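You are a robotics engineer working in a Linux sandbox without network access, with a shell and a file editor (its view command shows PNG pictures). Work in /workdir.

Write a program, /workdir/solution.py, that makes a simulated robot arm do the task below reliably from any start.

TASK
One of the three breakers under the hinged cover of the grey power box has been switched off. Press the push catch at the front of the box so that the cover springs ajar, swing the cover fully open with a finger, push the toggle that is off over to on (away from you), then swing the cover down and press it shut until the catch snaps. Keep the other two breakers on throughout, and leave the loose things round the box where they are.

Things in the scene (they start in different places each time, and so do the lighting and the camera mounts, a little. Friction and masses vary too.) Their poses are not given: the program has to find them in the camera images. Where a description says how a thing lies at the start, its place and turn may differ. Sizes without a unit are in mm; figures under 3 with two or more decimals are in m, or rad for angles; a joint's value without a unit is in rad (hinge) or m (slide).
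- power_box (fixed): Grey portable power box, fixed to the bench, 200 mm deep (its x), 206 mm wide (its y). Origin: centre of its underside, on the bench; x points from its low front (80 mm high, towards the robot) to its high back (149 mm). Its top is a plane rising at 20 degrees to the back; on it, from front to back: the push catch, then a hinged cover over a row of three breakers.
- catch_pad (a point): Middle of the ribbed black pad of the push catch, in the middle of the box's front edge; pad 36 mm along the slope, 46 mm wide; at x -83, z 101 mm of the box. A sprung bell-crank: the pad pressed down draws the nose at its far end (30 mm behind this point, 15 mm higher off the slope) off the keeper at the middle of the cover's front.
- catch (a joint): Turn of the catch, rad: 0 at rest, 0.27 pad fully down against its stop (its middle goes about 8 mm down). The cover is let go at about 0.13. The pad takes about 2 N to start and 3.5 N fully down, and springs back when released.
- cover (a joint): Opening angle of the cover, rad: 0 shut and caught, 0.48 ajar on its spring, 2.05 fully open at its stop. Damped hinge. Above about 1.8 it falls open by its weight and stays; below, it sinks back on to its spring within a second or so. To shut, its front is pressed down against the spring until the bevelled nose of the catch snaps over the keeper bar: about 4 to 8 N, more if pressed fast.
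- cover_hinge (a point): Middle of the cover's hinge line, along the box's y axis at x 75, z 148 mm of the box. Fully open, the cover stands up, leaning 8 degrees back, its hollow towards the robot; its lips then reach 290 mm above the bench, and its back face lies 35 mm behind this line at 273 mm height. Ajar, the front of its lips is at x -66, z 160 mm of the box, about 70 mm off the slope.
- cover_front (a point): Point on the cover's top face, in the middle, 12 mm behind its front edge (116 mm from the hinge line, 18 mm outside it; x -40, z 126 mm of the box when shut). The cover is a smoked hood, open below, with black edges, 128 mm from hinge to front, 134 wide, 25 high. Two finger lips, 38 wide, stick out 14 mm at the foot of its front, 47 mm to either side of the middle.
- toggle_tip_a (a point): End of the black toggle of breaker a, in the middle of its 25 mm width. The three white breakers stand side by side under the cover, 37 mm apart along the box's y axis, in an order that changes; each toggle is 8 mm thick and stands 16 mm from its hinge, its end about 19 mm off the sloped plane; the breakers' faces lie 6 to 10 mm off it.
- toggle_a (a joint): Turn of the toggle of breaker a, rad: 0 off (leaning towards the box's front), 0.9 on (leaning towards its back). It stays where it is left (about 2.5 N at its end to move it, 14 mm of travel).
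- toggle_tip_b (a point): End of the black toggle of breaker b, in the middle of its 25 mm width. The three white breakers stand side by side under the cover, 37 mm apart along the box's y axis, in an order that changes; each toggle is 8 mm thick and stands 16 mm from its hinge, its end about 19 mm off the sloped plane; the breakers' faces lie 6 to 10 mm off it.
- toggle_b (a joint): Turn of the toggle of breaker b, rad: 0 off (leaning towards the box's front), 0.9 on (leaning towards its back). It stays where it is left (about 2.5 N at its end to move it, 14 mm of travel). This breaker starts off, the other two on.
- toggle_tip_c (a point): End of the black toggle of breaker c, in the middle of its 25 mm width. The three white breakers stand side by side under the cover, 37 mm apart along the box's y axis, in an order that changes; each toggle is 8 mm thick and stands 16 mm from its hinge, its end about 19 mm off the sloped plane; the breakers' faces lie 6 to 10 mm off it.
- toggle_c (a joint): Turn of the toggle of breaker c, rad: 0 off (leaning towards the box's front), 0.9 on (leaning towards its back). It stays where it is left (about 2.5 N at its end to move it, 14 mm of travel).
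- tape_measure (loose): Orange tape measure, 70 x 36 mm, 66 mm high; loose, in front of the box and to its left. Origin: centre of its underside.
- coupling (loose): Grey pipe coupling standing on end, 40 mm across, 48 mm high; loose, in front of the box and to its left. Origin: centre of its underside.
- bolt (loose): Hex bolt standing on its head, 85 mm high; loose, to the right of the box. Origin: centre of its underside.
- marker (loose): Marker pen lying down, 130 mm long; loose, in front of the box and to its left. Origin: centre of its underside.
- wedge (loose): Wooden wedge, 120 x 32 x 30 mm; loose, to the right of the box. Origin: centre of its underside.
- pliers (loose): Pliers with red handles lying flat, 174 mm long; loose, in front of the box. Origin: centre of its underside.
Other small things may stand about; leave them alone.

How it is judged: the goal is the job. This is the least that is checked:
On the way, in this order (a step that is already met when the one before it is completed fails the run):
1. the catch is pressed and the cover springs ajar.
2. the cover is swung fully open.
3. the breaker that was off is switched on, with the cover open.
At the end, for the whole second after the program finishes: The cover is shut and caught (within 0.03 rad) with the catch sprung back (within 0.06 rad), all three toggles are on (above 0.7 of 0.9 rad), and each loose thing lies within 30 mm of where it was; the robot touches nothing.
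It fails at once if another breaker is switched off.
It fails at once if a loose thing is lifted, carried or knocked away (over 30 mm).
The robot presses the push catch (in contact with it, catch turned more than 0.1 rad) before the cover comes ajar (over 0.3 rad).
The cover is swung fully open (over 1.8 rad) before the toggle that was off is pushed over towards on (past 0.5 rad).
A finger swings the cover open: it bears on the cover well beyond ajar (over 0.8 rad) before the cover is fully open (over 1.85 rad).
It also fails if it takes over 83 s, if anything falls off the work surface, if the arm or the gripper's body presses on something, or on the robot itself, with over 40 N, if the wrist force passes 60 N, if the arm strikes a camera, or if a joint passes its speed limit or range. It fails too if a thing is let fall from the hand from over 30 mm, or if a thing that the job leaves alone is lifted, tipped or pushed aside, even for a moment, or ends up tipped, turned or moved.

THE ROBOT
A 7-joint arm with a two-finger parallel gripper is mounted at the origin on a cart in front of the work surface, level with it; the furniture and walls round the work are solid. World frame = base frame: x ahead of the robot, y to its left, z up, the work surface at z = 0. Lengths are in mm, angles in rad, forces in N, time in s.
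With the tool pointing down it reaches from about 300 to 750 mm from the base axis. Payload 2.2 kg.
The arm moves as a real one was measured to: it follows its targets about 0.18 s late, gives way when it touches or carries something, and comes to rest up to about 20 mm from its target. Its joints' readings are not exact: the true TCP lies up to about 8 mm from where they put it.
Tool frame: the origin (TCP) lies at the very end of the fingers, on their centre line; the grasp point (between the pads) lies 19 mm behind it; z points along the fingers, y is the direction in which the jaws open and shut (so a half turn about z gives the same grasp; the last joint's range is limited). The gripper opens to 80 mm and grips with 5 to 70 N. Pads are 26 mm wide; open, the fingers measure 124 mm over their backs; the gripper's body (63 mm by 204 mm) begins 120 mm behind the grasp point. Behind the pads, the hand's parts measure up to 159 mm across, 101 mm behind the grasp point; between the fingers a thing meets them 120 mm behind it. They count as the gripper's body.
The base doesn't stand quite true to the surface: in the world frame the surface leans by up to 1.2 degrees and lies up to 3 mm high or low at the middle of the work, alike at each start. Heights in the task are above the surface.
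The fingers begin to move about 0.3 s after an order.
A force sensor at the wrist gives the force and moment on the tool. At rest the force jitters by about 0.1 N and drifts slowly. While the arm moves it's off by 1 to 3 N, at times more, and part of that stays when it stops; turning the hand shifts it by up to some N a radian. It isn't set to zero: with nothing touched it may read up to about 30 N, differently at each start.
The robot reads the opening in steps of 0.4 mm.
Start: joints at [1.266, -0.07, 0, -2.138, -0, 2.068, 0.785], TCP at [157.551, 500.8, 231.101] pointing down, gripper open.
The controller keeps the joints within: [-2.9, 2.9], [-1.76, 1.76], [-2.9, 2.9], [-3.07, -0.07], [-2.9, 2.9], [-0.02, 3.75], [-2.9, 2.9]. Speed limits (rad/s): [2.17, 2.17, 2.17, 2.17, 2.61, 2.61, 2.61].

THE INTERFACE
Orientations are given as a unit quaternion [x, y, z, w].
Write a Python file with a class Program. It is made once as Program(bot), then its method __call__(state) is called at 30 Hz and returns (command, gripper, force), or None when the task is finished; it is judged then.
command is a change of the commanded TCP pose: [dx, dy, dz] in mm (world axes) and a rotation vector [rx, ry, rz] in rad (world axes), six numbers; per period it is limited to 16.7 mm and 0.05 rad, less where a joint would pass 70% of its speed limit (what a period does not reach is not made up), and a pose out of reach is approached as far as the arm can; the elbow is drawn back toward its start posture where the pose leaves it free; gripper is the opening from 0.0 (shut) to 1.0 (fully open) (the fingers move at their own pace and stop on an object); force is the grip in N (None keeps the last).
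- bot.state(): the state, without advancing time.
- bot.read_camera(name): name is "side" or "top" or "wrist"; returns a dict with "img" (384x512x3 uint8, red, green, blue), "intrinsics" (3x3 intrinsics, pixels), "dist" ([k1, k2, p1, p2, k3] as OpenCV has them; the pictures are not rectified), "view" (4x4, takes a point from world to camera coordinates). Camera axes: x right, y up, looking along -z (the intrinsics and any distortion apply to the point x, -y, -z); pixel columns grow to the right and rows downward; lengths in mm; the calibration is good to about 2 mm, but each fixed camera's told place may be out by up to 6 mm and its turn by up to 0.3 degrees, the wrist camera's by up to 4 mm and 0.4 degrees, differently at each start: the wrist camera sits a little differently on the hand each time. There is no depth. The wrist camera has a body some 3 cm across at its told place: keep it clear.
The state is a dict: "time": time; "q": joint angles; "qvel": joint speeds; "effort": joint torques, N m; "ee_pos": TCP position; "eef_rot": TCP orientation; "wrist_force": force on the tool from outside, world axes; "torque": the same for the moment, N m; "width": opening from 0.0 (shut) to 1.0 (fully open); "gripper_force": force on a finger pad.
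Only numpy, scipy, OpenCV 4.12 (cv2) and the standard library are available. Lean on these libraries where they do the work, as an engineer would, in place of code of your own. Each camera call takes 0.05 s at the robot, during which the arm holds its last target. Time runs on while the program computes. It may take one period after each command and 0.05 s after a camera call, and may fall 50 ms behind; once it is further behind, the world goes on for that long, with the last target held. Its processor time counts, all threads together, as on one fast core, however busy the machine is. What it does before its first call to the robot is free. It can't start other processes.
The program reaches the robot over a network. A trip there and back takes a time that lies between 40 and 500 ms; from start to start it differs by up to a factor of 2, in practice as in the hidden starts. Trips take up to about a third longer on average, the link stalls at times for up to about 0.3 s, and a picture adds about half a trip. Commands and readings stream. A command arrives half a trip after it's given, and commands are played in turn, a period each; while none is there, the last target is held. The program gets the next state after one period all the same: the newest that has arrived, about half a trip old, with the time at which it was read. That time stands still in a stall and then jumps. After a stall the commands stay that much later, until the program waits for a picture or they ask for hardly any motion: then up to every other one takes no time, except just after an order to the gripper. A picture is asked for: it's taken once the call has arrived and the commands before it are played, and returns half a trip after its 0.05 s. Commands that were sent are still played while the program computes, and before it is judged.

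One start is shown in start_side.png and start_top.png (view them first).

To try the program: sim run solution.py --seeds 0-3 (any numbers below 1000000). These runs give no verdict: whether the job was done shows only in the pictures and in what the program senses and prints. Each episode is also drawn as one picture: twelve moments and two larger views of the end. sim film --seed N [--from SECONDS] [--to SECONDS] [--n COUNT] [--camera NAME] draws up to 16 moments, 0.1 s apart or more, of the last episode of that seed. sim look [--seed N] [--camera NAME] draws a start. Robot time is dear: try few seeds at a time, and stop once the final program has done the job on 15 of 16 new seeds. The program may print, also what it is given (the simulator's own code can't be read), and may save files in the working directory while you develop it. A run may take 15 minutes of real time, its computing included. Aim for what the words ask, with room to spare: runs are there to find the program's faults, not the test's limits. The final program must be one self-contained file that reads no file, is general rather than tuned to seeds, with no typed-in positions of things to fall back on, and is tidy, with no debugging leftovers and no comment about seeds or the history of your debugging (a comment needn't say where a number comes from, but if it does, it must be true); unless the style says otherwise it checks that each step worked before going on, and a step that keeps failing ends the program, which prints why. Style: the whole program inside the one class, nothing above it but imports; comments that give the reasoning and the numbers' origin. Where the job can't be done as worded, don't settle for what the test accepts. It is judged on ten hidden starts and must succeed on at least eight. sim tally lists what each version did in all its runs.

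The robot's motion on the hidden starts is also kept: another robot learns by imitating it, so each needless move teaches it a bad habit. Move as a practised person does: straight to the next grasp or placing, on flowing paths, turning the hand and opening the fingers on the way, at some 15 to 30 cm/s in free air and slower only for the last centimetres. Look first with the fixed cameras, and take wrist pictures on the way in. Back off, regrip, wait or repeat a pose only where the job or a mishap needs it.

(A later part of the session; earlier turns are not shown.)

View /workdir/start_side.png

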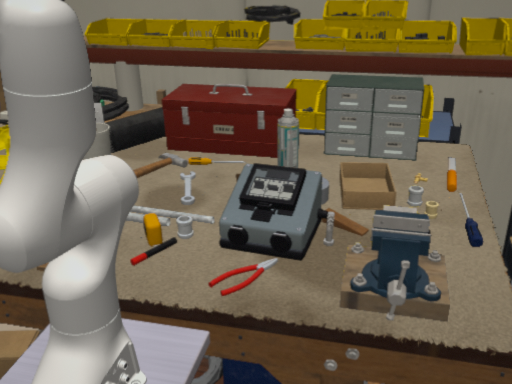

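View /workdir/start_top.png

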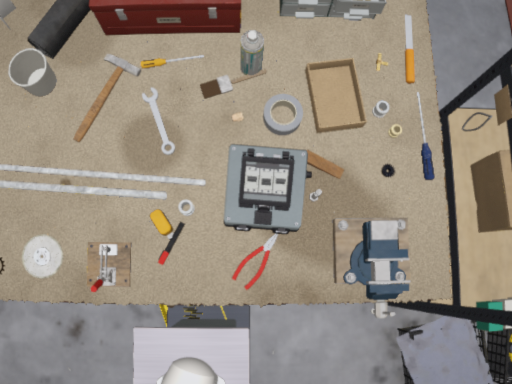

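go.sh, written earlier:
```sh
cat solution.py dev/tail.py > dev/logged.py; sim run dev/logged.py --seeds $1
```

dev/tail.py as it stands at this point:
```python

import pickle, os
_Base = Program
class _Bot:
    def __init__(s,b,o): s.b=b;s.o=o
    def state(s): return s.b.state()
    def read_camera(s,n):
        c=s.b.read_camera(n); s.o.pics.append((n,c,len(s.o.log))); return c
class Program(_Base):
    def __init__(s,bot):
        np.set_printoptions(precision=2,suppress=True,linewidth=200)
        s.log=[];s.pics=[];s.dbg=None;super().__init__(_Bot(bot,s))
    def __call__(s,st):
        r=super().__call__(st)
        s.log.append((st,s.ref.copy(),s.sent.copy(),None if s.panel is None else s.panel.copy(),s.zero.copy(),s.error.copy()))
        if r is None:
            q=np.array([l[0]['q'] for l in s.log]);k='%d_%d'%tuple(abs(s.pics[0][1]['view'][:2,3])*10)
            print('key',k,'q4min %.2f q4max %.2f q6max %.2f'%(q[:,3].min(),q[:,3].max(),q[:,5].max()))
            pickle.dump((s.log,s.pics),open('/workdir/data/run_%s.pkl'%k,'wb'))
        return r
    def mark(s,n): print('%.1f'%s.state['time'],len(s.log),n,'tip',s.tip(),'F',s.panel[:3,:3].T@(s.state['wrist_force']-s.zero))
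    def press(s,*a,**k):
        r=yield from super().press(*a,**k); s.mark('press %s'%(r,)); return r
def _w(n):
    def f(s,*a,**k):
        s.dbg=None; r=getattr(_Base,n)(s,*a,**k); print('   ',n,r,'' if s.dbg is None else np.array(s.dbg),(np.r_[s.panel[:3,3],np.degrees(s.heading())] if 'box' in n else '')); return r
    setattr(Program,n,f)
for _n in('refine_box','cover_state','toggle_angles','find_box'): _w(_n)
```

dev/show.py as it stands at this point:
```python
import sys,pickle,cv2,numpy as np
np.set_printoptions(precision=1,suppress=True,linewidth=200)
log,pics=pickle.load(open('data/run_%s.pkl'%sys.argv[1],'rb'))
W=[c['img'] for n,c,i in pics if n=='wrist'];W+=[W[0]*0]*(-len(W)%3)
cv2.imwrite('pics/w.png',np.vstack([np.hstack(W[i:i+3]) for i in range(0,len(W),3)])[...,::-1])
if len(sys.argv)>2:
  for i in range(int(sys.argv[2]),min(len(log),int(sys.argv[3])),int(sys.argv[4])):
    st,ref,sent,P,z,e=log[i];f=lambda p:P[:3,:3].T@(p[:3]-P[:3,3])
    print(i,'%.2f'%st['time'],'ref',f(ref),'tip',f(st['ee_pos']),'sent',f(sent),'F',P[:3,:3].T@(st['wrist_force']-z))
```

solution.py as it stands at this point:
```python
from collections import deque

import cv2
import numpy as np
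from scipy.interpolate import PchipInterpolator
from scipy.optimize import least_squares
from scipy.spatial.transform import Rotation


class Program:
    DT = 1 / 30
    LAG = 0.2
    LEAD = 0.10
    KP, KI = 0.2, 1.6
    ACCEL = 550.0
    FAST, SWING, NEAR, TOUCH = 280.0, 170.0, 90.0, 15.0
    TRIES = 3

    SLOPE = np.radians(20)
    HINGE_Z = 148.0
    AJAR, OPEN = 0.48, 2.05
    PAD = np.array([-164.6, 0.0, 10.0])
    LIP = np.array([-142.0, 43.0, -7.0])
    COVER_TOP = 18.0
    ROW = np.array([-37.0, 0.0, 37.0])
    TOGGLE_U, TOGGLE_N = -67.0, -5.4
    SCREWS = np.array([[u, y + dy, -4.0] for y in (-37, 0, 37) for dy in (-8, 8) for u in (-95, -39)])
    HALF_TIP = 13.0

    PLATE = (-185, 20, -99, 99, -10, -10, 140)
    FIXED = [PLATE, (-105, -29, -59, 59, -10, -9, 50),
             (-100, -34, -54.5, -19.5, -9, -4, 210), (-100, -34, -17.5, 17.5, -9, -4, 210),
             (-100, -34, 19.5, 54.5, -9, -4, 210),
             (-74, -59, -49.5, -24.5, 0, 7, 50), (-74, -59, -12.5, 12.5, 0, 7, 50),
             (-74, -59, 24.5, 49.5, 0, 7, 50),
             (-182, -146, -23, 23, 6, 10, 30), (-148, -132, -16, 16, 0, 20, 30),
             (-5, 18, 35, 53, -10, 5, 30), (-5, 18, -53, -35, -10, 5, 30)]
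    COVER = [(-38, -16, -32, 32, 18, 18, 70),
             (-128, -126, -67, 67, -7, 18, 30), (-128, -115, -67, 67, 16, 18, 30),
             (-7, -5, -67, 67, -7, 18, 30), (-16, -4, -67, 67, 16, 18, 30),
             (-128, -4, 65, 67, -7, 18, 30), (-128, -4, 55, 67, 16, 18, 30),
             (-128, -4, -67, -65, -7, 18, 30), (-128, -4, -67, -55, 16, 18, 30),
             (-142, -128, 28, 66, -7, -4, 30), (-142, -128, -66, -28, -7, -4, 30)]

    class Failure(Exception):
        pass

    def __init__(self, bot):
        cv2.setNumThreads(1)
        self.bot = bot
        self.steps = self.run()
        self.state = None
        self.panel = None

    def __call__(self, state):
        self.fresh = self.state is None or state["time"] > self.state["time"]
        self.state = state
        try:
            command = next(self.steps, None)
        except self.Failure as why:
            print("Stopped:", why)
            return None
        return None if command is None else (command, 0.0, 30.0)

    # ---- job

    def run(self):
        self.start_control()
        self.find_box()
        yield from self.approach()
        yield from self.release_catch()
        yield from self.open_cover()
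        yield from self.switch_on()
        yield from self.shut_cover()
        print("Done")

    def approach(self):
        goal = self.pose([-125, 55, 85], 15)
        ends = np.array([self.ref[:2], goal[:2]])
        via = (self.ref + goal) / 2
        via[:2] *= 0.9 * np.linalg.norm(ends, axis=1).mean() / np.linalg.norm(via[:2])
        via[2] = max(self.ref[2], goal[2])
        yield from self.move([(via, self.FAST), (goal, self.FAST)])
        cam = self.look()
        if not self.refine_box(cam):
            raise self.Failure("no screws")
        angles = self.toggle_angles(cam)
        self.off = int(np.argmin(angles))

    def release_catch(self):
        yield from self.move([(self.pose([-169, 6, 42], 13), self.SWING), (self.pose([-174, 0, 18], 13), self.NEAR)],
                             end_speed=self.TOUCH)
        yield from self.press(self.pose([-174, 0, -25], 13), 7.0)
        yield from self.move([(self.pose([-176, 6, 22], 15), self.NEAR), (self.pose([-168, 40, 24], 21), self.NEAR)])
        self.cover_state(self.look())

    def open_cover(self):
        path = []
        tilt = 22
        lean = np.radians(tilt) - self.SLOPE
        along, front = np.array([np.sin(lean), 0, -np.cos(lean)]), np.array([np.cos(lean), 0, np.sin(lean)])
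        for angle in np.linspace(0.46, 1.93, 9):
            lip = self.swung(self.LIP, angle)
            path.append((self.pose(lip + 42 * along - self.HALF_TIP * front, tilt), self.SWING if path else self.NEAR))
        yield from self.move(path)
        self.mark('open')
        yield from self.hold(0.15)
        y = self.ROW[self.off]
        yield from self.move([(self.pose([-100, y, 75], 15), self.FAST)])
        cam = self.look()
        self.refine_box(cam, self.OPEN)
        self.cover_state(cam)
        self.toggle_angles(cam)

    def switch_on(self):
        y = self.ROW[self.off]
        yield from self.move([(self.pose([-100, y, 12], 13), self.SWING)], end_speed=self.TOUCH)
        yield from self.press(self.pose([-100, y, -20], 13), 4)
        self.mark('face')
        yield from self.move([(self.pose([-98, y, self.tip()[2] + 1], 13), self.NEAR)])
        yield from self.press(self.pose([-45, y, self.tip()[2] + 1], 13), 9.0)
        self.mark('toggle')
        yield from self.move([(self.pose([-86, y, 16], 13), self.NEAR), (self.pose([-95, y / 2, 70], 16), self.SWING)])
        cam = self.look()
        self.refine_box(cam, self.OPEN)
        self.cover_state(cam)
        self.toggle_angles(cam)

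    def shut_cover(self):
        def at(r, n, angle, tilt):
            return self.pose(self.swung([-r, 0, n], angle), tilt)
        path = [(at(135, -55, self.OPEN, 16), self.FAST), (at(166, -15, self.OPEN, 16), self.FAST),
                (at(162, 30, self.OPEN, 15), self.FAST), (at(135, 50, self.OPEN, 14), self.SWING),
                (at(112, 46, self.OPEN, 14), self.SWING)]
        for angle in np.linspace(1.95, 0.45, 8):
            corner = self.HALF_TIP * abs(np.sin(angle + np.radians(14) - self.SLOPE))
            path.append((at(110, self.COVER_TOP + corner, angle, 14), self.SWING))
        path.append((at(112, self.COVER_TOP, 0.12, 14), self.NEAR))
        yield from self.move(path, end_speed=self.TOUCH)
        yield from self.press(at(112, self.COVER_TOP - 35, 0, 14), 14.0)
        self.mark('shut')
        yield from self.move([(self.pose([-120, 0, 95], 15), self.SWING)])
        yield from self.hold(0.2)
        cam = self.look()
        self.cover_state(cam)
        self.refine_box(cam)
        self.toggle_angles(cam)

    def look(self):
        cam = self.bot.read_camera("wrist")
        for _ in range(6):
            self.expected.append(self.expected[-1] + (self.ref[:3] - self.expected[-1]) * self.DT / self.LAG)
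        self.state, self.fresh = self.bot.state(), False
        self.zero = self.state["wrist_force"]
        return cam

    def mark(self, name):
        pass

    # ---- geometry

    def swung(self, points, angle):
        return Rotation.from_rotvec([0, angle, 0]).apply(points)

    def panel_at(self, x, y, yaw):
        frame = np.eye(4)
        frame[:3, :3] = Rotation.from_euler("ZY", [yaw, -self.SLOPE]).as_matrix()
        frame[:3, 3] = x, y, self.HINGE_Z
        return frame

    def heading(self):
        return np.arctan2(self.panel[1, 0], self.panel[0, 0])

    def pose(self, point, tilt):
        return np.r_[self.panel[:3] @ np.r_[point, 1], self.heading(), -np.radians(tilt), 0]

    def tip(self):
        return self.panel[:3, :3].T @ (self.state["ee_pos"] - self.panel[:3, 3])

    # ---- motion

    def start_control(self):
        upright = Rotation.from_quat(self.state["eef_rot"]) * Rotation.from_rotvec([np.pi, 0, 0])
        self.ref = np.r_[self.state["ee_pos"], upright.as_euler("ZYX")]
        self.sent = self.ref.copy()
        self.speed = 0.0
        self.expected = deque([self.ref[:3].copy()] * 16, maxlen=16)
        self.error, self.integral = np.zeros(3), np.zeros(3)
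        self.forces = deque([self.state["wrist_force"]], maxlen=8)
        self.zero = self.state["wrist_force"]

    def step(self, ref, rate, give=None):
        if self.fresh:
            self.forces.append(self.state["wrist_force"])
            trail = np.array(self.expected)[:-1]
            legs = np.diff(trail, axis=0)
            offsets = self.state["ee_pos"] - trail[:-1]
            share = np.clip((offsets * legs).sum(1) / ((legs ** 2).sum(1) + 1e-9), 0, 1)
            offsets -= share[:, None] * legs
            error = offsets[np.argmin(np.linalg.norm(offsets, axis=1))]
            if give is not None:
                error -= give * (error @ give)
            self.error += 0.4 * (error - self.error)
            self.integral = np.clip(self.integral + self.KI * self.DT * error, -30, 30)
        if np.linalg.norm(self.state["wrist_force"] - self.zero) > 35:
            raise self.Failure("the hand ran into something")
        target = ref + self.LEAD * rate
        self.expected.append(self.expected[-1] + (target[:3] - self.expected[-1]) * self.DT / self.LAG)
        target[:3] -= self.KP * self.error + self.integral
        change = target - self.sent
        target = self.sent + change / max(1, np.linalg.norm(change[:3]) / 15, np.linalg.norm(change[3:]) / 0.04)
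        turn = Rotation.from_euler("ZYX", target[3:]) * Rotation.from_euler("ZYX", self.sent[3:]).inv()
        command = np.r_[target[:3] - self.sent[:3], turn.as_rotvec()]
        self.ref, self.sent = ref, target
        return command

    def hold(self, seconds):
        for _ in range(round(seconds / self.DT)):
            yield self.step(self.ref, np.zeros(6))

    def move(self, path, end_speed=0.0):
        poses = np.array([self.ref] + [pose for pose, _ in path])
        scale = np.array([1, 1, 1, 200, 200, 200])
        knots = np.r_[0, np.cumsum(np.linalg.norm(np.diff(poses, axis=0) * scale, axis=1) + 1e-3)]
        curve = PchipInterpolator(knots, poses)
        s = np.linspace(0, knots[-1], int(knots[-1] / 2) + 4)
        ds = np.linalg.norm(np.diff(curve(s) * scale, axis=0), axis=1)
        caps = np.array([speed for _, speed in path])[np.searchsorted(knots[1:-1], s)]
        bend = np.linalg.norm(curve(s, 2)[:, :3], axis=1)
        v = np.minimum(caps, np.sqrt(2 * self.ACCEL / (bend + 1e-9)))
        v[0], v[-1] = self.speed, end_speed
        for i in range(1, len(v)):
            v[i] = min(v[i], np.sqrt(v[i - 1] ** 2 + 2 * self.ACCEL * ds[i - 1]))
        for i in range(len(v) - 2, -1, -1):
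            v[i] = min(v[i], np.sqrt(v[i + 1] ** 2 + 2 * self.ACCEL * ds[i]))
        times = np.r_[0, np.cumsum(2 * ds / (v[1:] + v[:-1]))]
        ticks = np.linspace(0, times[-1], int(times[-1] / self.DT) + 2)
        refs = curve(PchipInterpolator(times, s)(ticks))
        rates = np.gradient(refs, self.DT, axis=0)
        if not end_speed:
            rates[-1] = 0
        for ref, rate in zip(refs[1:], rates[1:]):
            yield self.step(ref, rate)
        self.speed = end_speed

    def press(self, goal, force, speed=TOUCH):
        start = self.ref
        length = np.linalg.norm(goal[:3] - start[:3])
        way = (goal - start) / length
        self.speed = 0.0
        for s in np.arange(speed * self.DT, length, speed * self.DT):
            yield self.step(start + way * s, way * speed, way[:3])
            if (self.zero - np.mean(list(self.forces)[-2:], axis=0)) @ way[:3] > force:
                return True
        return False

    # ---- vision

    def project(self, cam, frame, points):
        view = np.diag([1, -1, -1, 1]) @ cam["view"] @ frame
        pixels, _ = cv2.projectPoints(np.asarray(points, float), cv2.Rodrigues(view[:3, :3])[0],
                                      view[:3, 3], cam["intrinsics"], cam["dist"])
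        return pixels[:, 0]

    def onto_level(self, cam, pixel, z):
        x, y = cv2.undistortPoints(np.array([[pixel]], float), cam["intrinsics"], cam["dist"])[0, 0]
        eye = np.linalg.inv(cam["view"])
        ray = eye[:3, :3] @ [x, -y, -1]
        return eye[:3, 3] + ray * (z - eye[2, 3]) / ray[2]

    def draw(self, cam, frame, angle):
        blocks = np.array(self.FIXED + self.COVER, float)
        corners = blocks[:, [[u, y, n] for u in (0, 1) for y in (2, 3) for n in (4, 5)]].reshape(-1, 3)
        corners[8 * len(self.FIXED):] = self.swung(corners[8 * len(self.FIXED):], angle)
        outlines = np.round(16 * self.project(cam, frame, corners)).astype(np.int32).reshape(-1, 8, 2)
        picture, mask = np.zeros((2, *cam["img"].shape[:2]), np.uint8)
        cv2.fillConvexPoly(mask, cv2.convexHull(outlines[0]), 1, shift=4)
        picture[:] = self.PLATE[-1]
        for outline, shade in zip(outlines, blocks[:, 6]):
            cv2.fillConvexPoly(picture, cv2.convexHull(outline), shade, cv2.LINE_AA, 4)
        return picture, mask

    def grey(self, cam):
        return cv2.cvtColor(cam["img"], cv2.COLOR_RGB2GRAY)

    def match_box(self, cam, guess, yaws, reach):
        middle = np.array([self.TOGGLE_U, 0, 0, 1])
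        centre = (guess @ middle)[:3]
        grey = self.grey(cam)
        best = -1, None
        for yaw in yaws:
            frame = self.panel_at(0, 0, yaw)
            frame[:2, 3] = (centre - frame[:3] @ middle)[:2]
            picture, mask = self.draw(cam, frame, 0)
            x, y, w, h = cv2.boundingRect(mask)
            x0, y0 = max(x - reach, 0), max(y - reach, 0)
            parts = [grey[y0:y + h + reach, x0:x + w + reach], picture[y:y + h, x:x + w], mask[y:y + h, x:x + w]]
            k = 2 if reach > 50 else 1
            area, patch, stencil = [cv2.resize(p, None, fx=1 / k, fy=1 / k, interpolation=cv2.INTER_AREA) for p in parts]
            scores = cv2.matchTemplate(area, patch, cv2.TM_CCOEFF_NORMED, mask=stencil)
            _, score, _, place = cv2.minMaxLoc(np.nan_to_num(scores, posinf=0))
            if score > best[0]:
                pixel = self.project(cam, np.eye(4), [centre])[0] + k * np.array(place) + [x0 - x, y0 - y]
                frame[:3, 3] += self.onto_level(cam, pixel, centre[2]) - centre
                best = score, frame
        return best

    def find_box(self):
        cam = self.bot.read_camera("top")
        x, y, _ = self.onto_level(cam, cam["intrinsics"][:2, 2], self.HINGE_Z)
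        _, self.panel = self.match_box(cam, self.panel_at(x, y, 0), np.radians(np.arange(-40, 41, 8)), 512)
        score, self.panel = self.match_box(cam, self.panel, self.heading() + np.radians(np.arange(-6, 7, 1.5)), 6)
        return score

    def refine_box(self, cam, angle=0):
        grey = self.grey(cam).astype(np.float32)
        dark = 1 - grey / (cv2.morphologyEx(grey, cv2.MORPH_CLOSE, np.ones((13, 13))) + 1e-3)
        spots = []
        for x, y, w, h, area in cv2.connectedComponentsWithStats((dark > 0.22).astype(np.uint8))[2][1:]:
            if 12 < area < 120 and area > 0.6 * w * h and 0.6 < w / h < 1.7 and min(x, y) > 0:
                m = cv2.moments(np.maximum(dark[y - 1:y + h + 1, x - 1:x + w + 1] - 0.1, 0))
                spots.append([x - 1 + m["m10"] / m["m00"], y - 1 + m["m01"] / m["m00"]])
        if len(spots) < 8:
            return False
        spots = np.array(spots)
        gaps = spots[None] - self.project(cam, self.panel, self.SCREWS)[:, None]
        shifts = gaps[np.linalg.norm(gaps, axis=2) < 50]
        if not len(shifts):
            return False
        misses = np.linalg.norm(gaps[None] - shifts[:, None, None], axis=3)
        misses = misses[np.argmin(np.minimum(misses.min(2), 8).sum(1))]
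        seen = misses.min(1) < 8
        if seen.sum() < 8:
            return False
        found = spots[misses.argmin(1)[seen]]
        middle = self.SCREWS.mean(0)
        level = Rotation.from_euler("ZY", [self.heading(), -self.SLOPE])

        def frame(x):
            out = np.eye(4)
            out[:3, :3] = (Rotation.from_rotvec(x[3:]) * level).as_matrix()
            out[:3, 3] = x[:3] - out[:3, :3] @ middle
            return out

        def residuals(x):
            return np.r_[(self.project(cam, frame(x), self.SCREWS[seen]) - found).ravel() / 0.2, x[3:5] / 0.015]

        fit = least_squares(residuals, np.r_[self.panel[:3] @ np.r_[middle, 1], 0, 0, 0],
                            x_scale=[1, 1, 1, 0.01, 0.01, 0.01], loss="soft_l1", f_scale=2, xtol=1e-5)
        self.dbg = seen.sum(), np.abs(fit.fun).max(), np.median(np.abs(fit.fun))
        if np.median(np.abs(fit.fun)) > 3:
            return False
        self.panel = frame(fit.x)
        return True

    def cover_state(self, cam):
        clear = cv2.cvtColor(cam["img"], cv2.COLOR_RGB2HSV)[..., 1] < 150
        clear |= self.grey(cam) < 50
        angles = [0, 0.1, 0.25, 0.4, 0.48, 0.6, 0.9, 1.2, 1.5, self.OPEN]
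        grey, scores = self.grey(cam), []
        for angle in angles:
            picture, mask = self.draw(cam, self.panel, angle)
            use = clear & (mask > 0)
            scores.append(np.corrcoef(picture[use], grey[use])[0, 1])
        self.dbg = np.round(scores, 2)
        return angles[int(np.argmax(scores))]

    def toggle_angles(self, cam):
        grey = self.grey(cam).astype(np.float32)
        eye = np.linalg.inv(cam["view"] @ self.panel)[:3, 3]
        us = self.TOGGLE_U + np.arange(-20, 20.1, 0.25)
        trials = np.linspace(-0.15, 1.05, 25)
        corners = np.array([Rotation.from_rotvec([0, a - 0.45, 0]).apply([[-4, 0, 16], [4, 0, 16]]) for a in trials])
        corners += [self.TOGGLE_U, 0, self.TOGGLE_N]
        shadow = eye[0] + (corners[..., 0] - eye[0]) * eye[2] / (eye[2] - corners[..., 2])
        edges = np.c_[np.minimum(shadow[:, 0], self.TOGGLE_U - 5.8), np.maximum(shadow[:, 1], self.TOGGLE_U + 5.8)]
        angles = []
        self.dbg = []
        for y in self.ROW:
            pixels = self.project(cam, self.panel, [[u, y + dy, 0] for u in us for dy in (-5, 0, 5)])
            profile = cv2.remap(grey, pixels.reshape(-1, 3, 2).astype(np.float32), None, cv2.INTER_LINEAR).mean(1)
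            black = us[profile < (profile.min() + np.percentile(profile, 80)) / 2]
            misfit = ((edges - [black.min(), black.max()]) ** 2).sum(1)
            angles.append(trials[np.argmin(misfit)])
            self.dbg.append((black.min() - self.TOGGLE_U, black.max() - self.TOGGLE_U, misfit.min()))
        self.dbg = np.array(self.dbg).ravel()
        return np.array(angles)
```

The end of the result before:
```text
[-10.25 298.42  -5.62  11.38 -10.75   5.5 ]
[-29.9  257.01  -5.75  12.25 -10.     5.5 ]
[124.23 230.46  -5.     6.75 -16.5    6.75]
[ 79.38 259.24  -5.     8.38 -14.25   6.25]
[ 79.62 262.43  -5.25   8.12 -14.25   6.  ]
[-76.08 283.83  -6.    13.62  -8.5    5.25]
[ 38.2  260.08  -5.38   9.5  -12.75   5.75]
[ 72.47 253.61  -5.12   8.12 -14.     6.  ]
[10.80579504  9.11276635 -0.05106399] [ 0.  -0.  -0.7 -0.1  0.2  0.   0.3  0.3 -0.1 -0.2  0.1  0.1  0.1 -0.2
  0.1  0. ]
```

```bash
cd /workdir; cat > solution.py <<'E'
from collections import deque

import cv2
import numpy as np
from scipy.interpolate import PchipInterpolator
from scipy.optimize import least_squares
from scipy.spatial.transform import Rotation


class Program:
    """Opens the power box, switches on the breaker that is off, and shuts the box again.

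    The fingers stay shut and serve as one finger, which ends in a chisel edge 26 mm long. The
    top camera finds the box; wrist pictures then place it relative to the hand and check each
    step. The job is a generator that yields one command per period.

    Places are given in the panel frame (u, y, n), in mm: origin in the middle of the cover's
    hinge line, u up the slope, y to the left, n out of the slope. A hand pose is
    (x, y, z, yaw, pitch, roll) in the world, the angles being zero with the fingers straight
    down and the camera ahead. "Tilt" is how far the fingers point forward of straight down.
    """

    # The box, from the task's description.
    SLOPE = np.radians(20)
    HINGE_Z = 148.0
    SHUT, AJAR, OPEN = 0.0, 0.48, 2.05
    COVER_TOP = 18.0                        # n of the shut cover's top face
    LIP = np.array([-142.0, 43.0, -7.0])    # on the front edge of the left lip (y 28 to 66)
    PAD_TOP, PAD_TURN = 10.0, 0.27          # n of the pad at rest; its turn to the stop
    PAD_PIVOT = -135.0                      # the pad's middle (u -165) sinks 8 mm: a 30 mm lever
    ROW = (-37.0, 0.0, 37.0)                # y of the three toggles
    ON = 0.9
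    HALF_EDGE = 13.0                        # half the width of the finger pads

    # The box, measured in wrist pictures.
    TOGGLE = np.array([-67.0, 0.0, -3.6])   # hinge of the middle toggle
    HUB = 5.8                               # half the length in u of a toggle's hub at n = 0
    SCREWS = np.array([[u, y + dy, -4.0] for y in ROW for dy in (-8, 8) for u in (-95, -39)])

    # Its looks, as blocks (u from, to, y from, to, n from, to, grey) in drawing order.
    BODY = [(-185, 20, -99, 99, -10, -10, 140),                                  # sloped top
            (-105, -29, -59, 59, -10, -9, 50),                                   # breakers' surround
            *[(-100, -34, y - 17.5, y + 17.5, -9, -4, 210) for y in ROW],        # breakers
            *[(-74, -59, y - 12.5, y + 12.5, 0, 7, 50) for y in ROW],            # toggles
            (-182, -146, -23, 23, 6, 10, 30), (-148, -132, -16, 16, 0, 20, 30),  # pad and nose
            (-5, 18, 35, 53, -10, 5, 30), (-5, 18, -53, -35, -10, 5, 30)]        # hinges
    COVER = [(-38, -16, -32, 32, 18, 18, 70),                                    # dark patch
             (-128, -126, -67, 67, -7, 18, 30), (-128, -115, -67, 67, 16, 18, 30),  # walls and rims
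             (-7, -5, -67, 67, -7, 18, 30), (-16, -4, -67, 67, 16, 18, 30),
             (-128, -4, 65, 67, -7, 18, 30), (-128, -4, 55, 67, 16, 18, 30),
             (-128, -4, -67, -65, -7, 18, 30), (-128, -4, -67, -55, 16, 18, 30),
             (-142, -128, 28, 66, -7, -4, 30), (-142, -128, -66, -28, -7, -4, 30)]  # lips

    # Tilts in degrees. Much more than these brings the arm near a singular posture, where it is
    # very stiff, and near the elbow's limit. Below the slope's 20 degrees the chisel's far corner
    # is its lowest point and makes a single clean contact; lifting the lip needs more lean.
    PRESS_TILT, LIFT_TILT = 14.0, 22.0

    # Motion. The arm gives way by about 1 mm per N on the slope and force readings come late,
    # so touching at TOUCH adds only some N to the force asked for.
    DT = 1 / 30
    FAST, SWING, NEAR, TOUCH = 280.0, 170.0, 100.0, 20.0    # mm/s
    ACCEL = 550.0                                           # mm/s^2
    LAG, LEAD = 0.2, 0.1        # s: the arm's lag, and the part of it that is fed forward
    KP, KI = 0.2, 1.6           # gentle feedback on the measured TCP, as the loop has a long delay
    CRASH = 35.0                # N: far over any force the job needs, well under the 60 N limit
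    TRIES = 3

    class Failure(Exception):
        """The job cannot go on; the message says why."""

    def __init__(self, bot):
        cv2.setNumThreads(1)
        self.bot = bot
        self.steps = self.run()
        self.state, self.fresh = None, True
        self.panel = None           # panel frame to world, 4 x 4
        self.shift = np.zeros(3)    # the fingertip as the wrist camera sees it, less the TCP (u, y, n)
        self.sight = None           # step along the camera's line of sight to the tip, per mm of n
        self.cover = self.SHUT
        self.toggles = None
        self.off = None

    def __call__(self, state):
        self.fresh = self.state is None or state["time"] > self.state["time"]
        self.state = state
        command = next(self.steps, None)
        return None if command is None else (command, 0.0, 30.0)

    # ------------------------------------------------------------------ the job

    def run(self):
        self.start_control()
        try:
            self.find_box()
            yield from self.insist(self.approach, "the wrist camera does not find the breakers")
            yield from self.insist(self.release_catch, "the cover does not spring ajar")
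            yield from self.insist(self.open_cover, "the cover does not stay open")
            yield from self.insist(self.switch_on, "the toggles are not all on")
            yield from self.insist(self.shut_cover, "the cover does not catch")
            print("Done: all three breakers are on and the cover is shut.")
        except self.Failure as why:
            print("Stopped:", why)
            yield from self.relax()

    def insist(self, step, complaint):
        """Runs a step until it reports that it worked."""
        for attempt in range(self.TRIES):
            if (yield from step(attempt)):
                return
            print("Try", attempt + 1, "failed:", complaint)
        raise self.Failure(complaint)

    def approach(self, attempt):
        """Swings over to the box, and takes a wrist picture on the way in to the catch."""
        goal = self.pose([-125, 55 - 30 * attempt, 85], 15)
        path = [(goal, self.FAST)]
        if attempt == 0:
            # The straight line passes close to the base: bow it outwards, and stay high.
            via = (self.ref + goal) / 2
            via[:2] *= 0.45 * (np.hypot(*self.ref[:2]) + np.hypot(*goal[:2])) / np.hypot(*via[:2])
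            via[2] = max(self.ref[2], goal[2])
            path.insert(0, (via, self.FAST))
        yield from self.move(path)
        cam = self.look()
        if not (self.refine_box(cam) and self.find_fingertip(cam)):
            return False
        self.toggles = self.toggle_angles(cam)
        self.off = int(np.argmin(self.toggles))
        return True

    def release_catch(self, attempt):
        """Presses the pad to its stop, then goes on to the front of the left lip."""
        # The chisel's far corner lands just past the pad's middle, well clear of the nose.
        u, tilt = -174, self.PRESS_TILT
        yield from self.move([(self.pose([u + 5, 6, 44], tilt), self.SWING),
                              (self.pose([u, 0, 19], tilt), self.NEAR)], self.TOUCH)
        # The pad needs 3.5 N and the sensor may be off by 3 N: more than that means the stop.
        stopped = yield from self.press(self.pose([u, 0, -25], tilt), 7 + 3 * attempt)
        if stopped:
            self.gauge_fingertip()
        yield from self.move([(self.pose([u - 2, 6, 24], tilt + 1), self.NEAR),
                              (self.pose([-166, self.LIP[1], 27], self.LIFT_TILT - 1), self.NEAR)])
        self.cover = self.cover_angle(self.look())
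        return self.cover == self.AJAR

    def open_cover(self, attempt):
        """Carries the lip round on the finger's front face, then draws back over the toggles."""
        if attempt:
            yield from self.move([(self.pose([-175, self.LIP[1], 90], self.LIFT_TILT), self.SWING),
                                  (self.pose([-172, self.LIP[1], 50], self.LIFT_TILT), self.SWING)])
            if self.cover == self.SHUT and not (yield from self.release_catch(attempt)):
                return False
        # The lip rides 42 mm up the finger, which puts the tip some 19 mm in under it. The swing
        # ends between the angle where the cover falls open (1.8) and its stop.
        hold = self.swung([-self.HALF_EDGE, 0, -42 - 3 * attempt], self.SLOPE - np.radians(self.LIFT_TILT))
        arc = [self.pose(self.swung(self.LIP, angle) + hold, self.LIFT_TILT)
               for angle in np.linspace(self.AJAR - 0.02, 1.93 + 0.03 * attempt, 9)]
        yield from self.move([(arc[0], self.NEAR)] + [(pose, self.SWING) for pose in arc[1:]])
        yield from self.catch_up()
        # High enough to pass over the cover if it has sunk back ajar.
        yield from self.move([(self.pose([-108, self.ROW[self.off], 82], 15), self.FAST)])
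        return self.inspect() == self.OPEN

    def switch_on(self, attempt):
        """Pushes the toggle over against its stop, and looks at it on the way up."""
        self.off = int(np.argmin(self.toggles))
        y = self.ROW[self.off]
        # The chisel's far corner must pass above the toggle's hub (n 3) and below its end (n 9).
        # It glides in, so as not to catch on the step in the breaker's face at u -89.
        n = (5.5, 4.0, 7.0)[attempt]
        tip = lambda u, rise: self.pose(np.array([u, y, n + rise]) - self.corner(), self.PRESS_TILT)
        yield from self.move([(tip(-95, 22), self.SWING), (tip(-92, 5), 50.0), (tip(-85, 0), 25.0)], 25.0)
        # 2.5 N at the toggle's end is over 4 N this low down; well beyond that it is at its stop.
        yield from self.press(tip(-45, 0), 10 + 2 * attempt, 25.0)
        yield from self.move([(tip(-72, 20), self.NEAR), (self.pose([-105, y / 2, 80], 16), self.SWING)])
        if self.inspect() != self.OPEN:
            raise self.Failure("the cover did not stay open")
        return self.toggles.min() > self.ON - 0.12

    def shut_cover(self, attempt):
        """Reaches over the cover, draws it down and presses it past the catch."""
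        tilt = self.PRESS_TILT

        def on_cover(radius, height, angle):
            # One corner of the chisel stands proud of the TCP towards the cover's top face.
            proud = self.HALF_EDGE * abs(np.sin(angle + np.radians(tilt) - self.SLOPE))
            return self.pose(self.swung([-radius, 0, self.COVER_TOP + proud + height], angle), tilt)

        # The lips end 142 mm from the hinge and the top face at 128 mm. Pressing at 110 mm keeps
        # the whole chisel on the face and clear of the catch's nose.
        if self.cover > self.AJAR:
            path = [(on_cover(138, -85, self.OPEN), self.FAST), (on_cover(165, -45, self.OPEN), self.FAST),
                    (on_cover(161, 0, self.OPEN), self.FAST), (on_cover(136, 18, self.OPEN), self.SWING),
                    (on_cover(114, 14, self.OPEN), self.SWING)]
            path += [(on_cover(110, 0, angle), self.SWING) for angle in np.linspace(1.9, 0.65, 7)]
        else:
            path = []
        path += [(on_cover(110, 0, self.AJAR), self.SWING), (on_cover(110, 0, 0.1), self.NEAR)]
        yield from self.move(path, self.TOUCH)
        # The catch snaps at 4 to 8 N.
        yield from self.press(on_cover(110, -25, self.SHUT), 12 + 4 * attempt)
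        yield from self.move([(self.pose([-118, 0, 100], 15), self.SWING)])
        yield from self.catch_up()
        if self.inspect() != self.SHUT:
            return False
        if self.toggles.min() < 0.7:
            raise self.Failure("a toggle is off under the shut cover")
        return True

    # ------------------------------------------------------------------ geometry

    def swung(self, points, angle):
        """Points in the panel frame, turned about the hinge in the cover's opening sense."""
        return Rotation.from_rotvec([0, angle, 0]).apply(points)

    def panel_at(self, x, y, yaw):
        frame = np.eye(4)
        frame[:3, :3] = Rotation.from_euler("ZY", [yaw, -self.SLOPE]).as_matrix()
        frame[:3, 3] = x, y, self.HINGE_Z
        return frame

    def heading(self):
        return np.arctan2(self.panel[1, 0], self.panel[0, 0])

    def pose(self, point, tilt):
        """The hand pose, square to the box, that puts the fingertip at a panel point."""
        return np.r_[self.panel[:3] @ np.r_[point - self.shift, 1], self.heading(), -np.radians(tilt), 0]

    def tip(self):
        """Where the fingertip is now, in the panel frame."""
        return self.panel[:3, :3].T @ (self.state["ee_pos"] - self.panel[:3, 3]) + self.shift

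    def corner(self):
        """From the fingertip to the chisel's far corner, at the pressing tilt."""
        return self.swung([self.HALF_EDGE, 0, 0], self.SLOPE - np.radians(self.PRESS_TILT))

    def gauge_fingertip(self):
        """With the pad on its stop the tip's height is known: this fixes its depth in the picture."""
        u, _, n = self.tip() + self.corner()
        gap = self.PAD_TOP - self.PAD_TURN * (self.PAD_PIVOT - u) - n
        depth = gap / (1 - self.PAD_TURN * self.sight[0])
        # The camera's mount is good to 4 mm; much more means that this was not the stop.
        if abs(self.shift[2] + depth) < 8:
            self.shift = self.shift + depth * self.sight

    # ------------------------------------------------------------------ motion

    def start_control(self):
        upright = Rotation.from_quat(self.state["eef_rot"]) * Rotation.from_rotvec([np.pi, 0, 0])
        self.ref = np.r_[self.state["ee_pos"], upright.as_euler("ZYX")]     # the pose wanted
        self.sent = self.ref.copy()                                         # the pose commanded
        self.speed = 0.0
        self.trail = deque([self.ref[:3].copy()] * 16, maxlen=16)           # where the TCP should have been
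        self.error, self.integral, self.slack = np.zeros((3, 3))
        self.forces = deque([self.state["wrist_force"]] * 2, maxlen=2)
        self.zero = self.state["wrist_force"]

    def step(self, ref, rate):
        """One period's command. Friction and weight hold the arm off its target, so the measured
        TCP is compared with a lag model of it, and the difference is fed back."""
        if self.fresh:
            self.forces.append(self.state["wrist_force"])
            if np.linalg.norm(self.state["wrist_force"] - self.zero) > self.CRASH:
                raise self.Failure("the hand ran into something")
            error = self.tracking_error()
            self.error += 0.4 * (error - self.error)
            self.integral = np.clip(self.integral + self.KI * self.DT * error, -35, 35)
        self.ref = ref
        target = ref + self.LEAD * rate
        self.expect(target[:3])
        self.slack *= 0.65
        target[:3] += self.slack - self.KP * self.error - self.integral
        return self.send(target)

    def expect(self, target):
        self.trail.append(self.trail[-1] + (target - self.trail[-1]) * self.DT / self.LAG)

    def tracking_error(self):
        """Readings show the arm some five periods late. That delay varies, so at speed only the
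        distance from the trail counts, not how far along it the arm is."""
        trail = np.array(self.trail)
        legs = np.diff(trail, axis=0)
        offsets = self.state["ee_pos"] - trail[:-1]
        share = np.clip((offsets * legs).sum(1) / ((legs ** 2).sum(1) + 1e-9), 0, 1)
        across = min(offsets - share[:, None] * legs, key=np.linalg.norm)
        slow = 1 / (1 + (np.linalg.norm(legs[-10:], axis=1).max() / self.DT / 50) ** 2)
        return slow * offsets[-5] + (1 - slow) * across

    def send(self, target):
        """The command towards a pose, inside the controller's limits so that none of it is lost."""
        change = target - self.sent
        target = self.sent + change / max(1, np.linalg.norm(change[:3]) / 15, np.linalg.norm(change[3:]) / 0.04)
        turn = Rotation.from_euler("ZYX", target[3:]) * Rotation.from_euler("ZYX", self.sent[3:]).inv()
        command = np.r_[target[:3] - self.sent[:3], turn.as_rotvec()]
        self.sent = target
        return command

    def move(self, path, end_speed=0.0):
        """Flows through (pose, top speed on the way to it) pairs on a curve without overshoot."""
        poses = np.array([self.ref] + [pose for pose, _ in path])
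        scale = np.array([1, 1, 1, 200, 200, 200])      # a radian counts as about a hand's length
        knots = np.r_[0, np.cumsum(np.linalg.norm(np.diff(poses, axis=0) * scale, axis=1) + 1e-3)]
        curve = PchipInterpolator(knots, poses)
        s = np.linspace(0, knots[-1], int(knots[-1] / 2) + 4)
        ds = np.linalg.norm(np.diff(curve(s) * scale, axis=0), axis=1) + 1e-6
        v = np.array([speed for _, speed in path])[np.searchsorted(knots[1:-1], s)]
        v = np.minimum(v, np.sqrt(2 * self.ACCEL / (np.linalg.norm(curve(s, 2)[:, :3], axis=1) + 1e-9)))
        v[0], v[-1] = 0, end_speed
        for i in range(1, len(v)):
            v[i] = min(v[i], np.sqrt(v[i - 1] ** 2 + 2 * self.ACCEL * ds[i - 1]))
        for i in reversed(range(len(v) - 1)):
            v[i] = min(v[i], np.sqrt(v[i + 1] ** 2 + 2 * self.ACCEL * ds[i]))
        times = np.r_[0, np.cumsum(2 * ds / (v[1:] + v[:-1]))]
        refs = curve(PchipInterpolator(times, s)(np.linspace(0, times[-1], int(times[-1] / self.DT) + 2)))
        rates = np.gradient(refs, self.DT, axis=0)
        if not end_speed:
            rates[-1] = 0
        for ref, rate in zip(refs[1:], rates[1:]):
            yield self.step(ref, rate)

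    def catch_up(self):
        """Lets the lagging arm come near its goal, for at most 0.6 s. What the readings show as
        25 mm to go is about covered by the time the next command arrives."""
        for _ in range(18):
            if np.linalg.norm(self.state["ee_pos"] - self.ref[:3]) < 25:
                return
            yield self.step(self.ref, np.zeros(6))

    def press(self, goal, force, speed=TOUCH):
        """Goes straight towards a pose until a force opposes the motion; tells whether one did."""
        start = self.ref
        length = np.linalg.norm(goal[:3] - start[:3])
        way = (goal - start) / length
        free, met = self.integral, False
        for s in np.arange(speed * self.DT, length, speed * self.DT):
            yield self.step(start + way * s, way * speed)
            load = (self.zero - np.mean(self.forces, axis=0)) @ way[:3]
            if load < 2:
                free = self.integral
            if load > force:
                met = True
                break
        # Go on from where the tip really is, and let out what was wound up against the contact.
        self.ref = np.r_[self.state["ee_pos"], self.ref[3:]]
        self.trail.extend([self.ref[:3].copy()] * self.trail.maxlen)
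        self.integral, self.error = free, np.zeros(3)
        self.slack = self.sent[:3] - (self.ref[:3] - free)
        return met

    def relax(self):
        """After a failure: brings the target back to the hand, so that it leans on nothing."""
        target = np.r_[self.state["ee_pos"], self.sent[3:]]
        for _ in range(10):
            yield self.send(target)

    def look(self):
        """A wrist picture. The arm settles meanwhile, free of contact: that zeroes the force."""
        cam = self.bot.read_camera("wrist")
        for _ in range(6):
            self.expect(self.ref[:3])
        self.state, self.fresh = self.bot.state(), False
        self.zero = self.state["wrist_force"]
        return cam

    # ------------------------------------------------------------------ vision

    def grey(self, cam):
        return cv2.cvtColor(cam["img"], cv2.COLOR_RGB2GRAY)

    def project(self, cam, frame, points):
        view = np.diag([1, -1, -1, 1]) @ cam["view"] @ frame
        pixels, _ = cv2.projectPoints(np.asarray(points, float), cv2.Rodrigues(view[:3, :3])[0],
                                      view[:3, 3], cam["intrinsics"], cam["dist"])
        return pixels[:, 0]

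    def ray(self, cam, frame, pixel, z):
        """Where a pixel's ray meets height z of a frame, and its step per mm of height."""
        x, y = cv2.undistortPoints(np.array([[pixel]], float), cam["intrinsics"], cam["dist"])[0, 0]
        eye = np.linalg.inv(cam["view"] @ frame)
        way = eye[:3, :3] @ [x, -y, -1]
        way /= way[2]
        return eye[:3, 3] + way * (z - eye[2, 3]), way

    def finger_mask(self, cam):
        """The fingers are a deep orange; the box has hardly any colour and the bench is paler."""
        return cv2.inRange(cv2.cvtColor(cam["img"], cv2.COLOR_RGB2HSV), (8, 150, 60), (35, 255, 255)) > 0

    def draw(self, cam, frame, angle):
        """The box as it would look with the cover at an angle, and the mask of its sloped top."""
        blocks = np.array(self.BODY + self.COVER, float)
        corners = blocks[:, [[u, y, n] for u in (0, 1) for y in (2, 3) for n in (4, 5)]].reshape(-1, 3)
        corners[8 * len(self.BODY):] = self.swung(corners[8 * len(self.BODY):], angle)
        outlines = np.round(16 * self.project(cam, frame, corners)).astype(np.int32).reshape(-1, 8, 2)
        picture = np.full(cam["img"].shape[:2], blocks[0, 6], np.uint8)
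        for outline, shade in zip(outlines, blocks[:, 6]):
            cv2.fillConvexPoly(picture, cv2.convexHull(outline), shade, cv2.LINE_AA, 4)
        return picture, cv2.fillConvexPoly(np.zeros_like(picture), cv2.convexHull(outlines[0]), 1, shift=4)

    def match_box(self, cam, guess, yaws, reach, shrink):
        """Slides drawings of the box up to `reach` pixels round a guess; gives (correlation, frame)."""
        centre = guess[:3] @ np.r_[self.TOGGLE, 1]
        grey = self.grey(cam)
        best = -1, guess
        for yaw in yaws:
            frame = self.panel_at(0, 0, yaw)
            frame[:2, 3] = (centre - frame[:3] @ np.r_[self.TOGGLE, 1])[:2]
            picture, mask = self.draw(cam, frame, self.SHUT)
            x, y, w, h = cv2.boundingRect(mask)
            x0, y0 = max(x - reach, 0), max(y - reach, 0)
            area, patch, stencil = (
                cv2.resize(part, None, fx=1 / shrink, fy=1 / shrink, interpolation=cv2.INTER_AREA) for part in
                (grey[y0:y + h + reach, x0:x + w + reach], picture[y:y + h, x:x + w], mask[y:y + h, x:x + w]))
            scores = cv2.matchTemplate(area, patch, cv2.TM_CCOEFF_NORMED, mask=stencil)
            _, score, _, place = cv2.minMaxLoc(np.nan_to_num(scores, posinf=0))
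            if score > best[0]:
                pixel = self.project(cam, np.eye(4), [centre])[0] + shrink * np.array(place) + [x0 - x, y0 - y]
                frame[:3, 3] += self.ray(cam, np.eye(4), pixel, centre[2])[0] - centre
                best = score, frame
        return best

    def find_box(self):
        """Searches the whole top picture for the box, its front roughly towards the robot."""
        for _ in range(self.TRIES):
            cam = self.bot.read_camera("top")
            x, y, _ = self.ray(cam, np.eye(4), cam["intrinsics"][:2, 2], self.HINGE_Z)[0]
            _, self.panel = self.match_box(cam, self.panel_at(x, y, 0), np.radians(np.arange(-40, 41, 8)), 512, 2)
            score, self.panel = self.match_box(cam, self.panel, self.heading() + np.radians(np.arange(-6, 7, 1.5)), 6, 1)
            if score > 0.65:        # the box scores about 0.85
                return
        raise self.Failure("the top camera does not find the box")

    def dark_spots(self, cam):
        """Centres of the small round spots that are darker than their surroundings."""
        grey = self.grey(cam).astype(np.float32)
        dark = 1 - grey / (cv2.morphologyEx(grey, cv2.MORPH_CLOSE, np.ones((13, 13))) + 1e-3)
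        spots = []
        for x, y, w, h, area in cv2.connectedComponentsWithStats((dark > 0.22).astype(np.uint8))[2][1:]:
            if 12 < area < 120 and area > 0.6 * w * h and 0.6 < w / h < 1.7 and min(x, y) > 0:
                m = cv2.moments(np.maximum(dark[y - 1:y + h + 1, x - 1:x + w + 1] - 0.1, 0))
                spots.append([x - 1 + m["m10"] / m["m00"], y - 1 + m["m01"] / m["m00"]])
        return np.reshape(spots, (-1, 2))

    def refine_box(self, cam):
        """Fits the panel frame to the breakers' twelve screws; tells whether that worked. Seen
        from the wrist, the error of the joint readings cancels out near the place of the picture."""
        spots = self.dark_spots(cam)
        gaps = spots[None] - self.project(cam, self.panel, self.SCREWS)[:, None]
        shifts = gaps[np.linalg.norm(gaps, axis=2) < 50]
        if not len(shifts):
            return False
        # Pair screws with spots by the shift that suits most. A shift by one breaker pairs eight.
        misses = np.linalg.norm(gaps[None] - shifts[:, None, None], axis=3)
        misses = misses[np.argmin(np.minimum(misses.min(2), 8).sum(1))]
        seen = misses.min(1) < 8
        if seen.sum() <= 8:
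            return False
        found = spots[misses.argmin(1)[seen]]
        level = Rotation.from_euler("ZY", [self.heading(), -self.SLOPE])

        def frame(x):
            out = np.eye(4)
            out[:3, :3] = (Rotation.from_rotvec(x[3:]) * level).as_matrix()
            out[:3, 3] = x[:3] - out[:3, :3] @ self.TOGGLE
            return out

        def residuals(x):
            # Spots are good to about 0.2 pixels, and the bench is level to about a degree.
            return np.r_[(self.project(cam, frame(x), self.SCREWS[seen]) - found).ravel() / 0.2, x[3:5] / 0.015]

        fit = least_squares(residuals, np.r_[self.panel[:3] @ np.r_[self.TOGGLE, 1], 0, 0, 0],
                            x_scale=[1, 1, 1, 0.01, 0.01, 0.01], loss="soft_l1", f_scale=2, xtol=1e-5)
        if np.median(np.abs(fit.fun)) > 3:
            return False
        self.panel = frame(fit.x)
        return True

    def find_fingertip(self, cam):
        """The camera sits a little differently each time, so the chisel's far corner, the topmost
        point of the fingers in the picture, is sighted by the same camera as the box."""
        tool = np.eye(4)
        tool[:3, :3] = Rotation.from_quat(self.state["eef_rot"]).as_matrix()
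        tool[:3, 3] = np.linalg.inv(cam["view"])[:3, 3] - tool[:3, :3] @ self.MOUNT
        corner = np.array([self.HALF_EDGE, 0, 0])
        x0, y0 = np.round(self.project(cam, tool, [corner])[0]).astype(int) - 25
        window = self.finger_mask(cam)[y0:y0 + 50, x0:x0 + 50].astype(np.uint8)
        labels = cv2.connectedComponents(window)[1]
        rows, columns = np.nonzero((labels == labels[-1, 25]) & (window > 0))
        if not len(rows) or rows.min() == 0:
            return False
        pixel = x0 + columns[rows < rows.min() + 4].mean(), y0 + rows.min() - 0.5
        seen, way = self.ray(cam, tool, pixel, 0)
        to_panel = self.panel[:3, :3].T @ tool[:3, :3]
        self.shift, way = to_panel @ (seen - corner), to_panel @ way
        self.sight = way / way[2]
        return True

    def cover_angle(self, cam):
        """The cover angle whose drawing agrees best with the picture."""
        grey, clear = self.grey(cam), ~self.finger_mask(cam)

        def likeness(angle):
            picture, mask = self.draw(cam, self.panel, angle)
            use = clear & (mask > 0)
            return np.corrcoef(picture[use], grey[use])[0, 1]

        return max((self.SHUT, 0.15, self.AJAR, 0.9, 1.4, self.OPEN), key=likeness)

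    def toggle_angles(self, cam):
        """Each toggle's angle, from where its black outline begins and ends along the slope."""
        grey = self.grey(cam).astype(np.float32)
        eye = np.linalg.inv(cam["view"] @ self.panel)[:3, 3]
        trials = np.linspace(-0.1, 1.0, 56)
        # The two edges of a toggle's end (8 mm thick, 16 mm long), seen against n = 0.
        ends = self.TOGGLE + [self.swung([[-4, 0, 16], [4, 0, 16]], angle - self.ON / 2) for angle in trials]
        ends = eye[0] + (ends[..., 0] - eye[0]) * eye[2] / (eye[2] - ends[..., 2])
        outlines = np.c_[np.minimum(ends[:, 0], self.TOGGLE[0] - self.HUB),
                         np.maximum(ends[:, 1], self.TOGGLE[0] + self.HUB)]
        us = self.TOGGLE[0] + np.arange(-20, 20.05, 0.1)
        angles = []
        for y in self.ROW:
            pixels = self.project(cam, self.panel, [[u, y + dy, 0] for u in us for dy in (-5, 0, 5)])
            profile = cv2.remap(grey, pixels.reshape(-1, 3, 2).astype(np.float32), None, cv2.INTER_LINEAR).mean(1)
            black = us[profile <= (profile.min() + np.percentile(profile, 80)) / 2]
            angles.append(trials[np.argmin(((outlines - [black.min(), black.max()]) ** 2).sum(1))])
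        return np.array(angles)

    def inspect(self):
        """Looks at the box from above the toggles: updates its frame, the toggles and the cover."""
        cam = self.look()
        self.refine_box(cam)
        self.toggles = self.toggle_angles(cam)
        self.cover = self.cover_angle(cam)
        return self.cover
E
python3 - <<'E'
s=open('/workdir/solution.py').read()
s=s.replace("""        tool = np.eye(4)
        tool[:3, :3] = Rotation.from_quat(self.state["eef_rot"]).as_matrix()
        tool[:3, 3] = np.linalg.inv(cam["view"])[:3, 3] - tool[:3, :3] @ self.MOUNT
""","""        tool = np.linalg.inv(self.mount @ cam["view"])
""")
s=s.replace("""            self.find_box()
""","""            self.read_mount()
            self.find_box()
""")
s=s.replace("""    def find_box(self):""",'''    def read_mount(self):
        """The told pose of the wrist camera on the hand, read while the arm still stands."""
        tool = np.eye(4)
        tool[:3, :3] = Rotation.from_quat(self.state["eef_rot"]).as_matrix()
        tool[:3, 3] = self.state["ee_pos"]
        self.mount = np.linalg.inv(self.bot.read_camera("wrist")["view"] @ tool)

    def find_box(self):''')
s=s.replace("        self.speed = 0.0\n","").replace("        self.sight = None ","        self.mount = None           # wrist camera to tool, 4 x 4\n        self.sight = None ")
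open('/workdir/solution.py','w').write(s)
t=open('/workdir/dev/tail.py').read()
t=t.replace("('refine_box','cover_state','toggle_angles','find_box')","('refine_box','cover_angle','toggle_angles','find_box','find_fingertip','gauge_fingertip')").replace("if 'box' in n else ''","if 'box' in n else s.shift if 'finger' in n else ''").replace("s.error.copy()))","s.shift.copy()))").replace("s.pics[0][1]['view']","s.pics[1][1]['view']")
open('/workdir/dev/tail.py','w').write(t)
t=open('/workdir/dev/show.py').read()
t=t.replace("-P[:3,3])\n","-P[:3,3])+e\n").replace("if n=='wrist']","if n=='wrist'][1:]")
open('/workdir/dev/show.py','w').write(t)
E
sh dev/go.sh 0-2
```

```text
seed 0: ran (21.39 s, 0.05 s of it while the program computed)
  peaks (forces smoothed over 0.04 s; joint_speed as a share of its limit): {'wrist_N': 20.48, 'joint_speed': 0.42}
  printed:
        find_box None  [ 592.54 -204.39  148.     14.5 ]
        refine_box True  [ 590.9  -209.83  148.64   15.37]
        find_fingertip True  [-3.73 -0.02  0.29]
        toggle_angles [ 0.92  0.88 -0.04]  
    6.5 177 press True tip [-176.49    0.58   -0.05] F [-3.89  3.12 12.43]
        gauge_fingertip None  [-1.61 -0.23  4.55]
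        cover_angle 0.48  
        refine_box True  [ 589.65 -211.15  147.83   15.36]
        toggle_angles [ 0.92  0.88 -0.04]  
        cover_angle 2.05  
    13.4 369 press True tip [-76.29  35.92   8.97] F [-9.94  0.76  8.08]
        refine_box True  [ 589.1  -211.22  147.2    15.37]
        toggle_angles [0.92 0.88 0.9 ]  
        cover_angle 2.05  
    18.9 529 press True tip [-110.22    3.56   19.79] F [-3.18  7.94 18.43]
        refine_box True  [ 588.48 -211.74  146.56   15.27]
        toggle_angles [0.92 0.88 0.9 ]  
        cover_angle 0.0  
    Done: all three breakers are on and the cover is shut.
    key 1293_5371 q4min -2.67 q4max -1.75 q6max 2.71
seed 1: ran (21.32 s)
  peaks (forces smoothed over 0.04 s; joint_speed as a share of its limit): {'wrist_N': 20.74, 'joint_speed': 0.44}
  printed:
        find_box None  [ 612.4  -193.89  148.      3.5 ]
        refine_box True  [ 620.39 -200.58  149.15    5.19]
        find_fingertip True  [-2.45  3.75  0.2 ]
        toggle_angles [0.02 0.88 0.9 ]  
    6.4 175 press True tip [-176.41    0.65    0.25] F [-3.87  2.06 12.27]
        gauge_fingertip None  [-0.49  3.48  4.15]
        cover_angle 0.48  
        refine_box True  [ 617.16 -203.32  146.41    5.17]
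        toggle_angles [0.02 0.88 0.9 ]  
        cover_angle 2.05  
    13.4 374 press False tip [-75.83 -38.03   9.87] F [-9.56  0.23  8.  ]
        refine_box True  [ 617.34 -203.17  146.47    5.16]
        toggle_angles [0.92 0.9  0.9 ]  
        cover_angle 2.05  
    19.0 535 press True tip [-110.09    2.23   20.49] F [-5.74  5.11 17.93]
        refine_box True  [ 617.8  -203.1   147.03    5.15]
        toggle_angles [0.92 0.88 0.9 ]  
        cover_angle 0.0  
    Done: all three breakers are on and the cover is shut.
    key 1358_5060 q4min -2.70 q4max -1.65 q6max 2.85
seed 2: ran (21.97 s, 0.1 s of it while the program computed)
  peaks (forces smoothed over 0.04 s; joint_speed as a share of its limit): {'wrist_N': 20.54, 'joint_speed': 0.47}
  printed:
        find_box None  [ 614.4  -229.34  148.     -9.5 ]
        refine_box True  [ 611.53 -232.4   148.2    -7.81]
        find_fingertip True  [-3.73  0.36  0.33]
        toggle_angles [0.02 0.88 0.9 ]  
    6.4 174 press True tip [-178.6     2.91    1.17] F [-5.59  2.06 13.76]
        gauge_fingertip None  [-2.6   0.26  2.54]
        cover_angle 0.48  
        refine_box True  [ 608.91 -234.4   145.71   -7.81]
        toggle_angles [0.04 0.88 0.9 ]  
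        cover_angle 2.05  
    13.6 373 press True tip [-76.84 -38.06   9.54] F [-10.57  -1.03   7.19]
        refine_box True  [ 608.92 -234.19  145.94   -7.82]
        toggle_angles [0.9  0.88 0.9 ]  
        cover_angle 2.05  
    19.3 536 press True tip [-112.84    0.86   20.07] F [-6.33  1.12 15.45]
        refine_box True  [ 609.71 -234.32  146.38   -7.86]
        toggle_angles [0.9  0.88 0.9 ]  
        cover_angle 0.0  
    Done: all three breakers are on and the cover is shut.
    key 1242_5257 q4min -2.75 q4max -1.65 q6max 2.94
seed 0 drawn, picture: /workdir/pics/film_16_0.png
seed 1 drawn, picture: /workdir/pics/film_16_1.png
seed 2 drawn, picture: /workdir/pics/film_16_2.png
3 run
```

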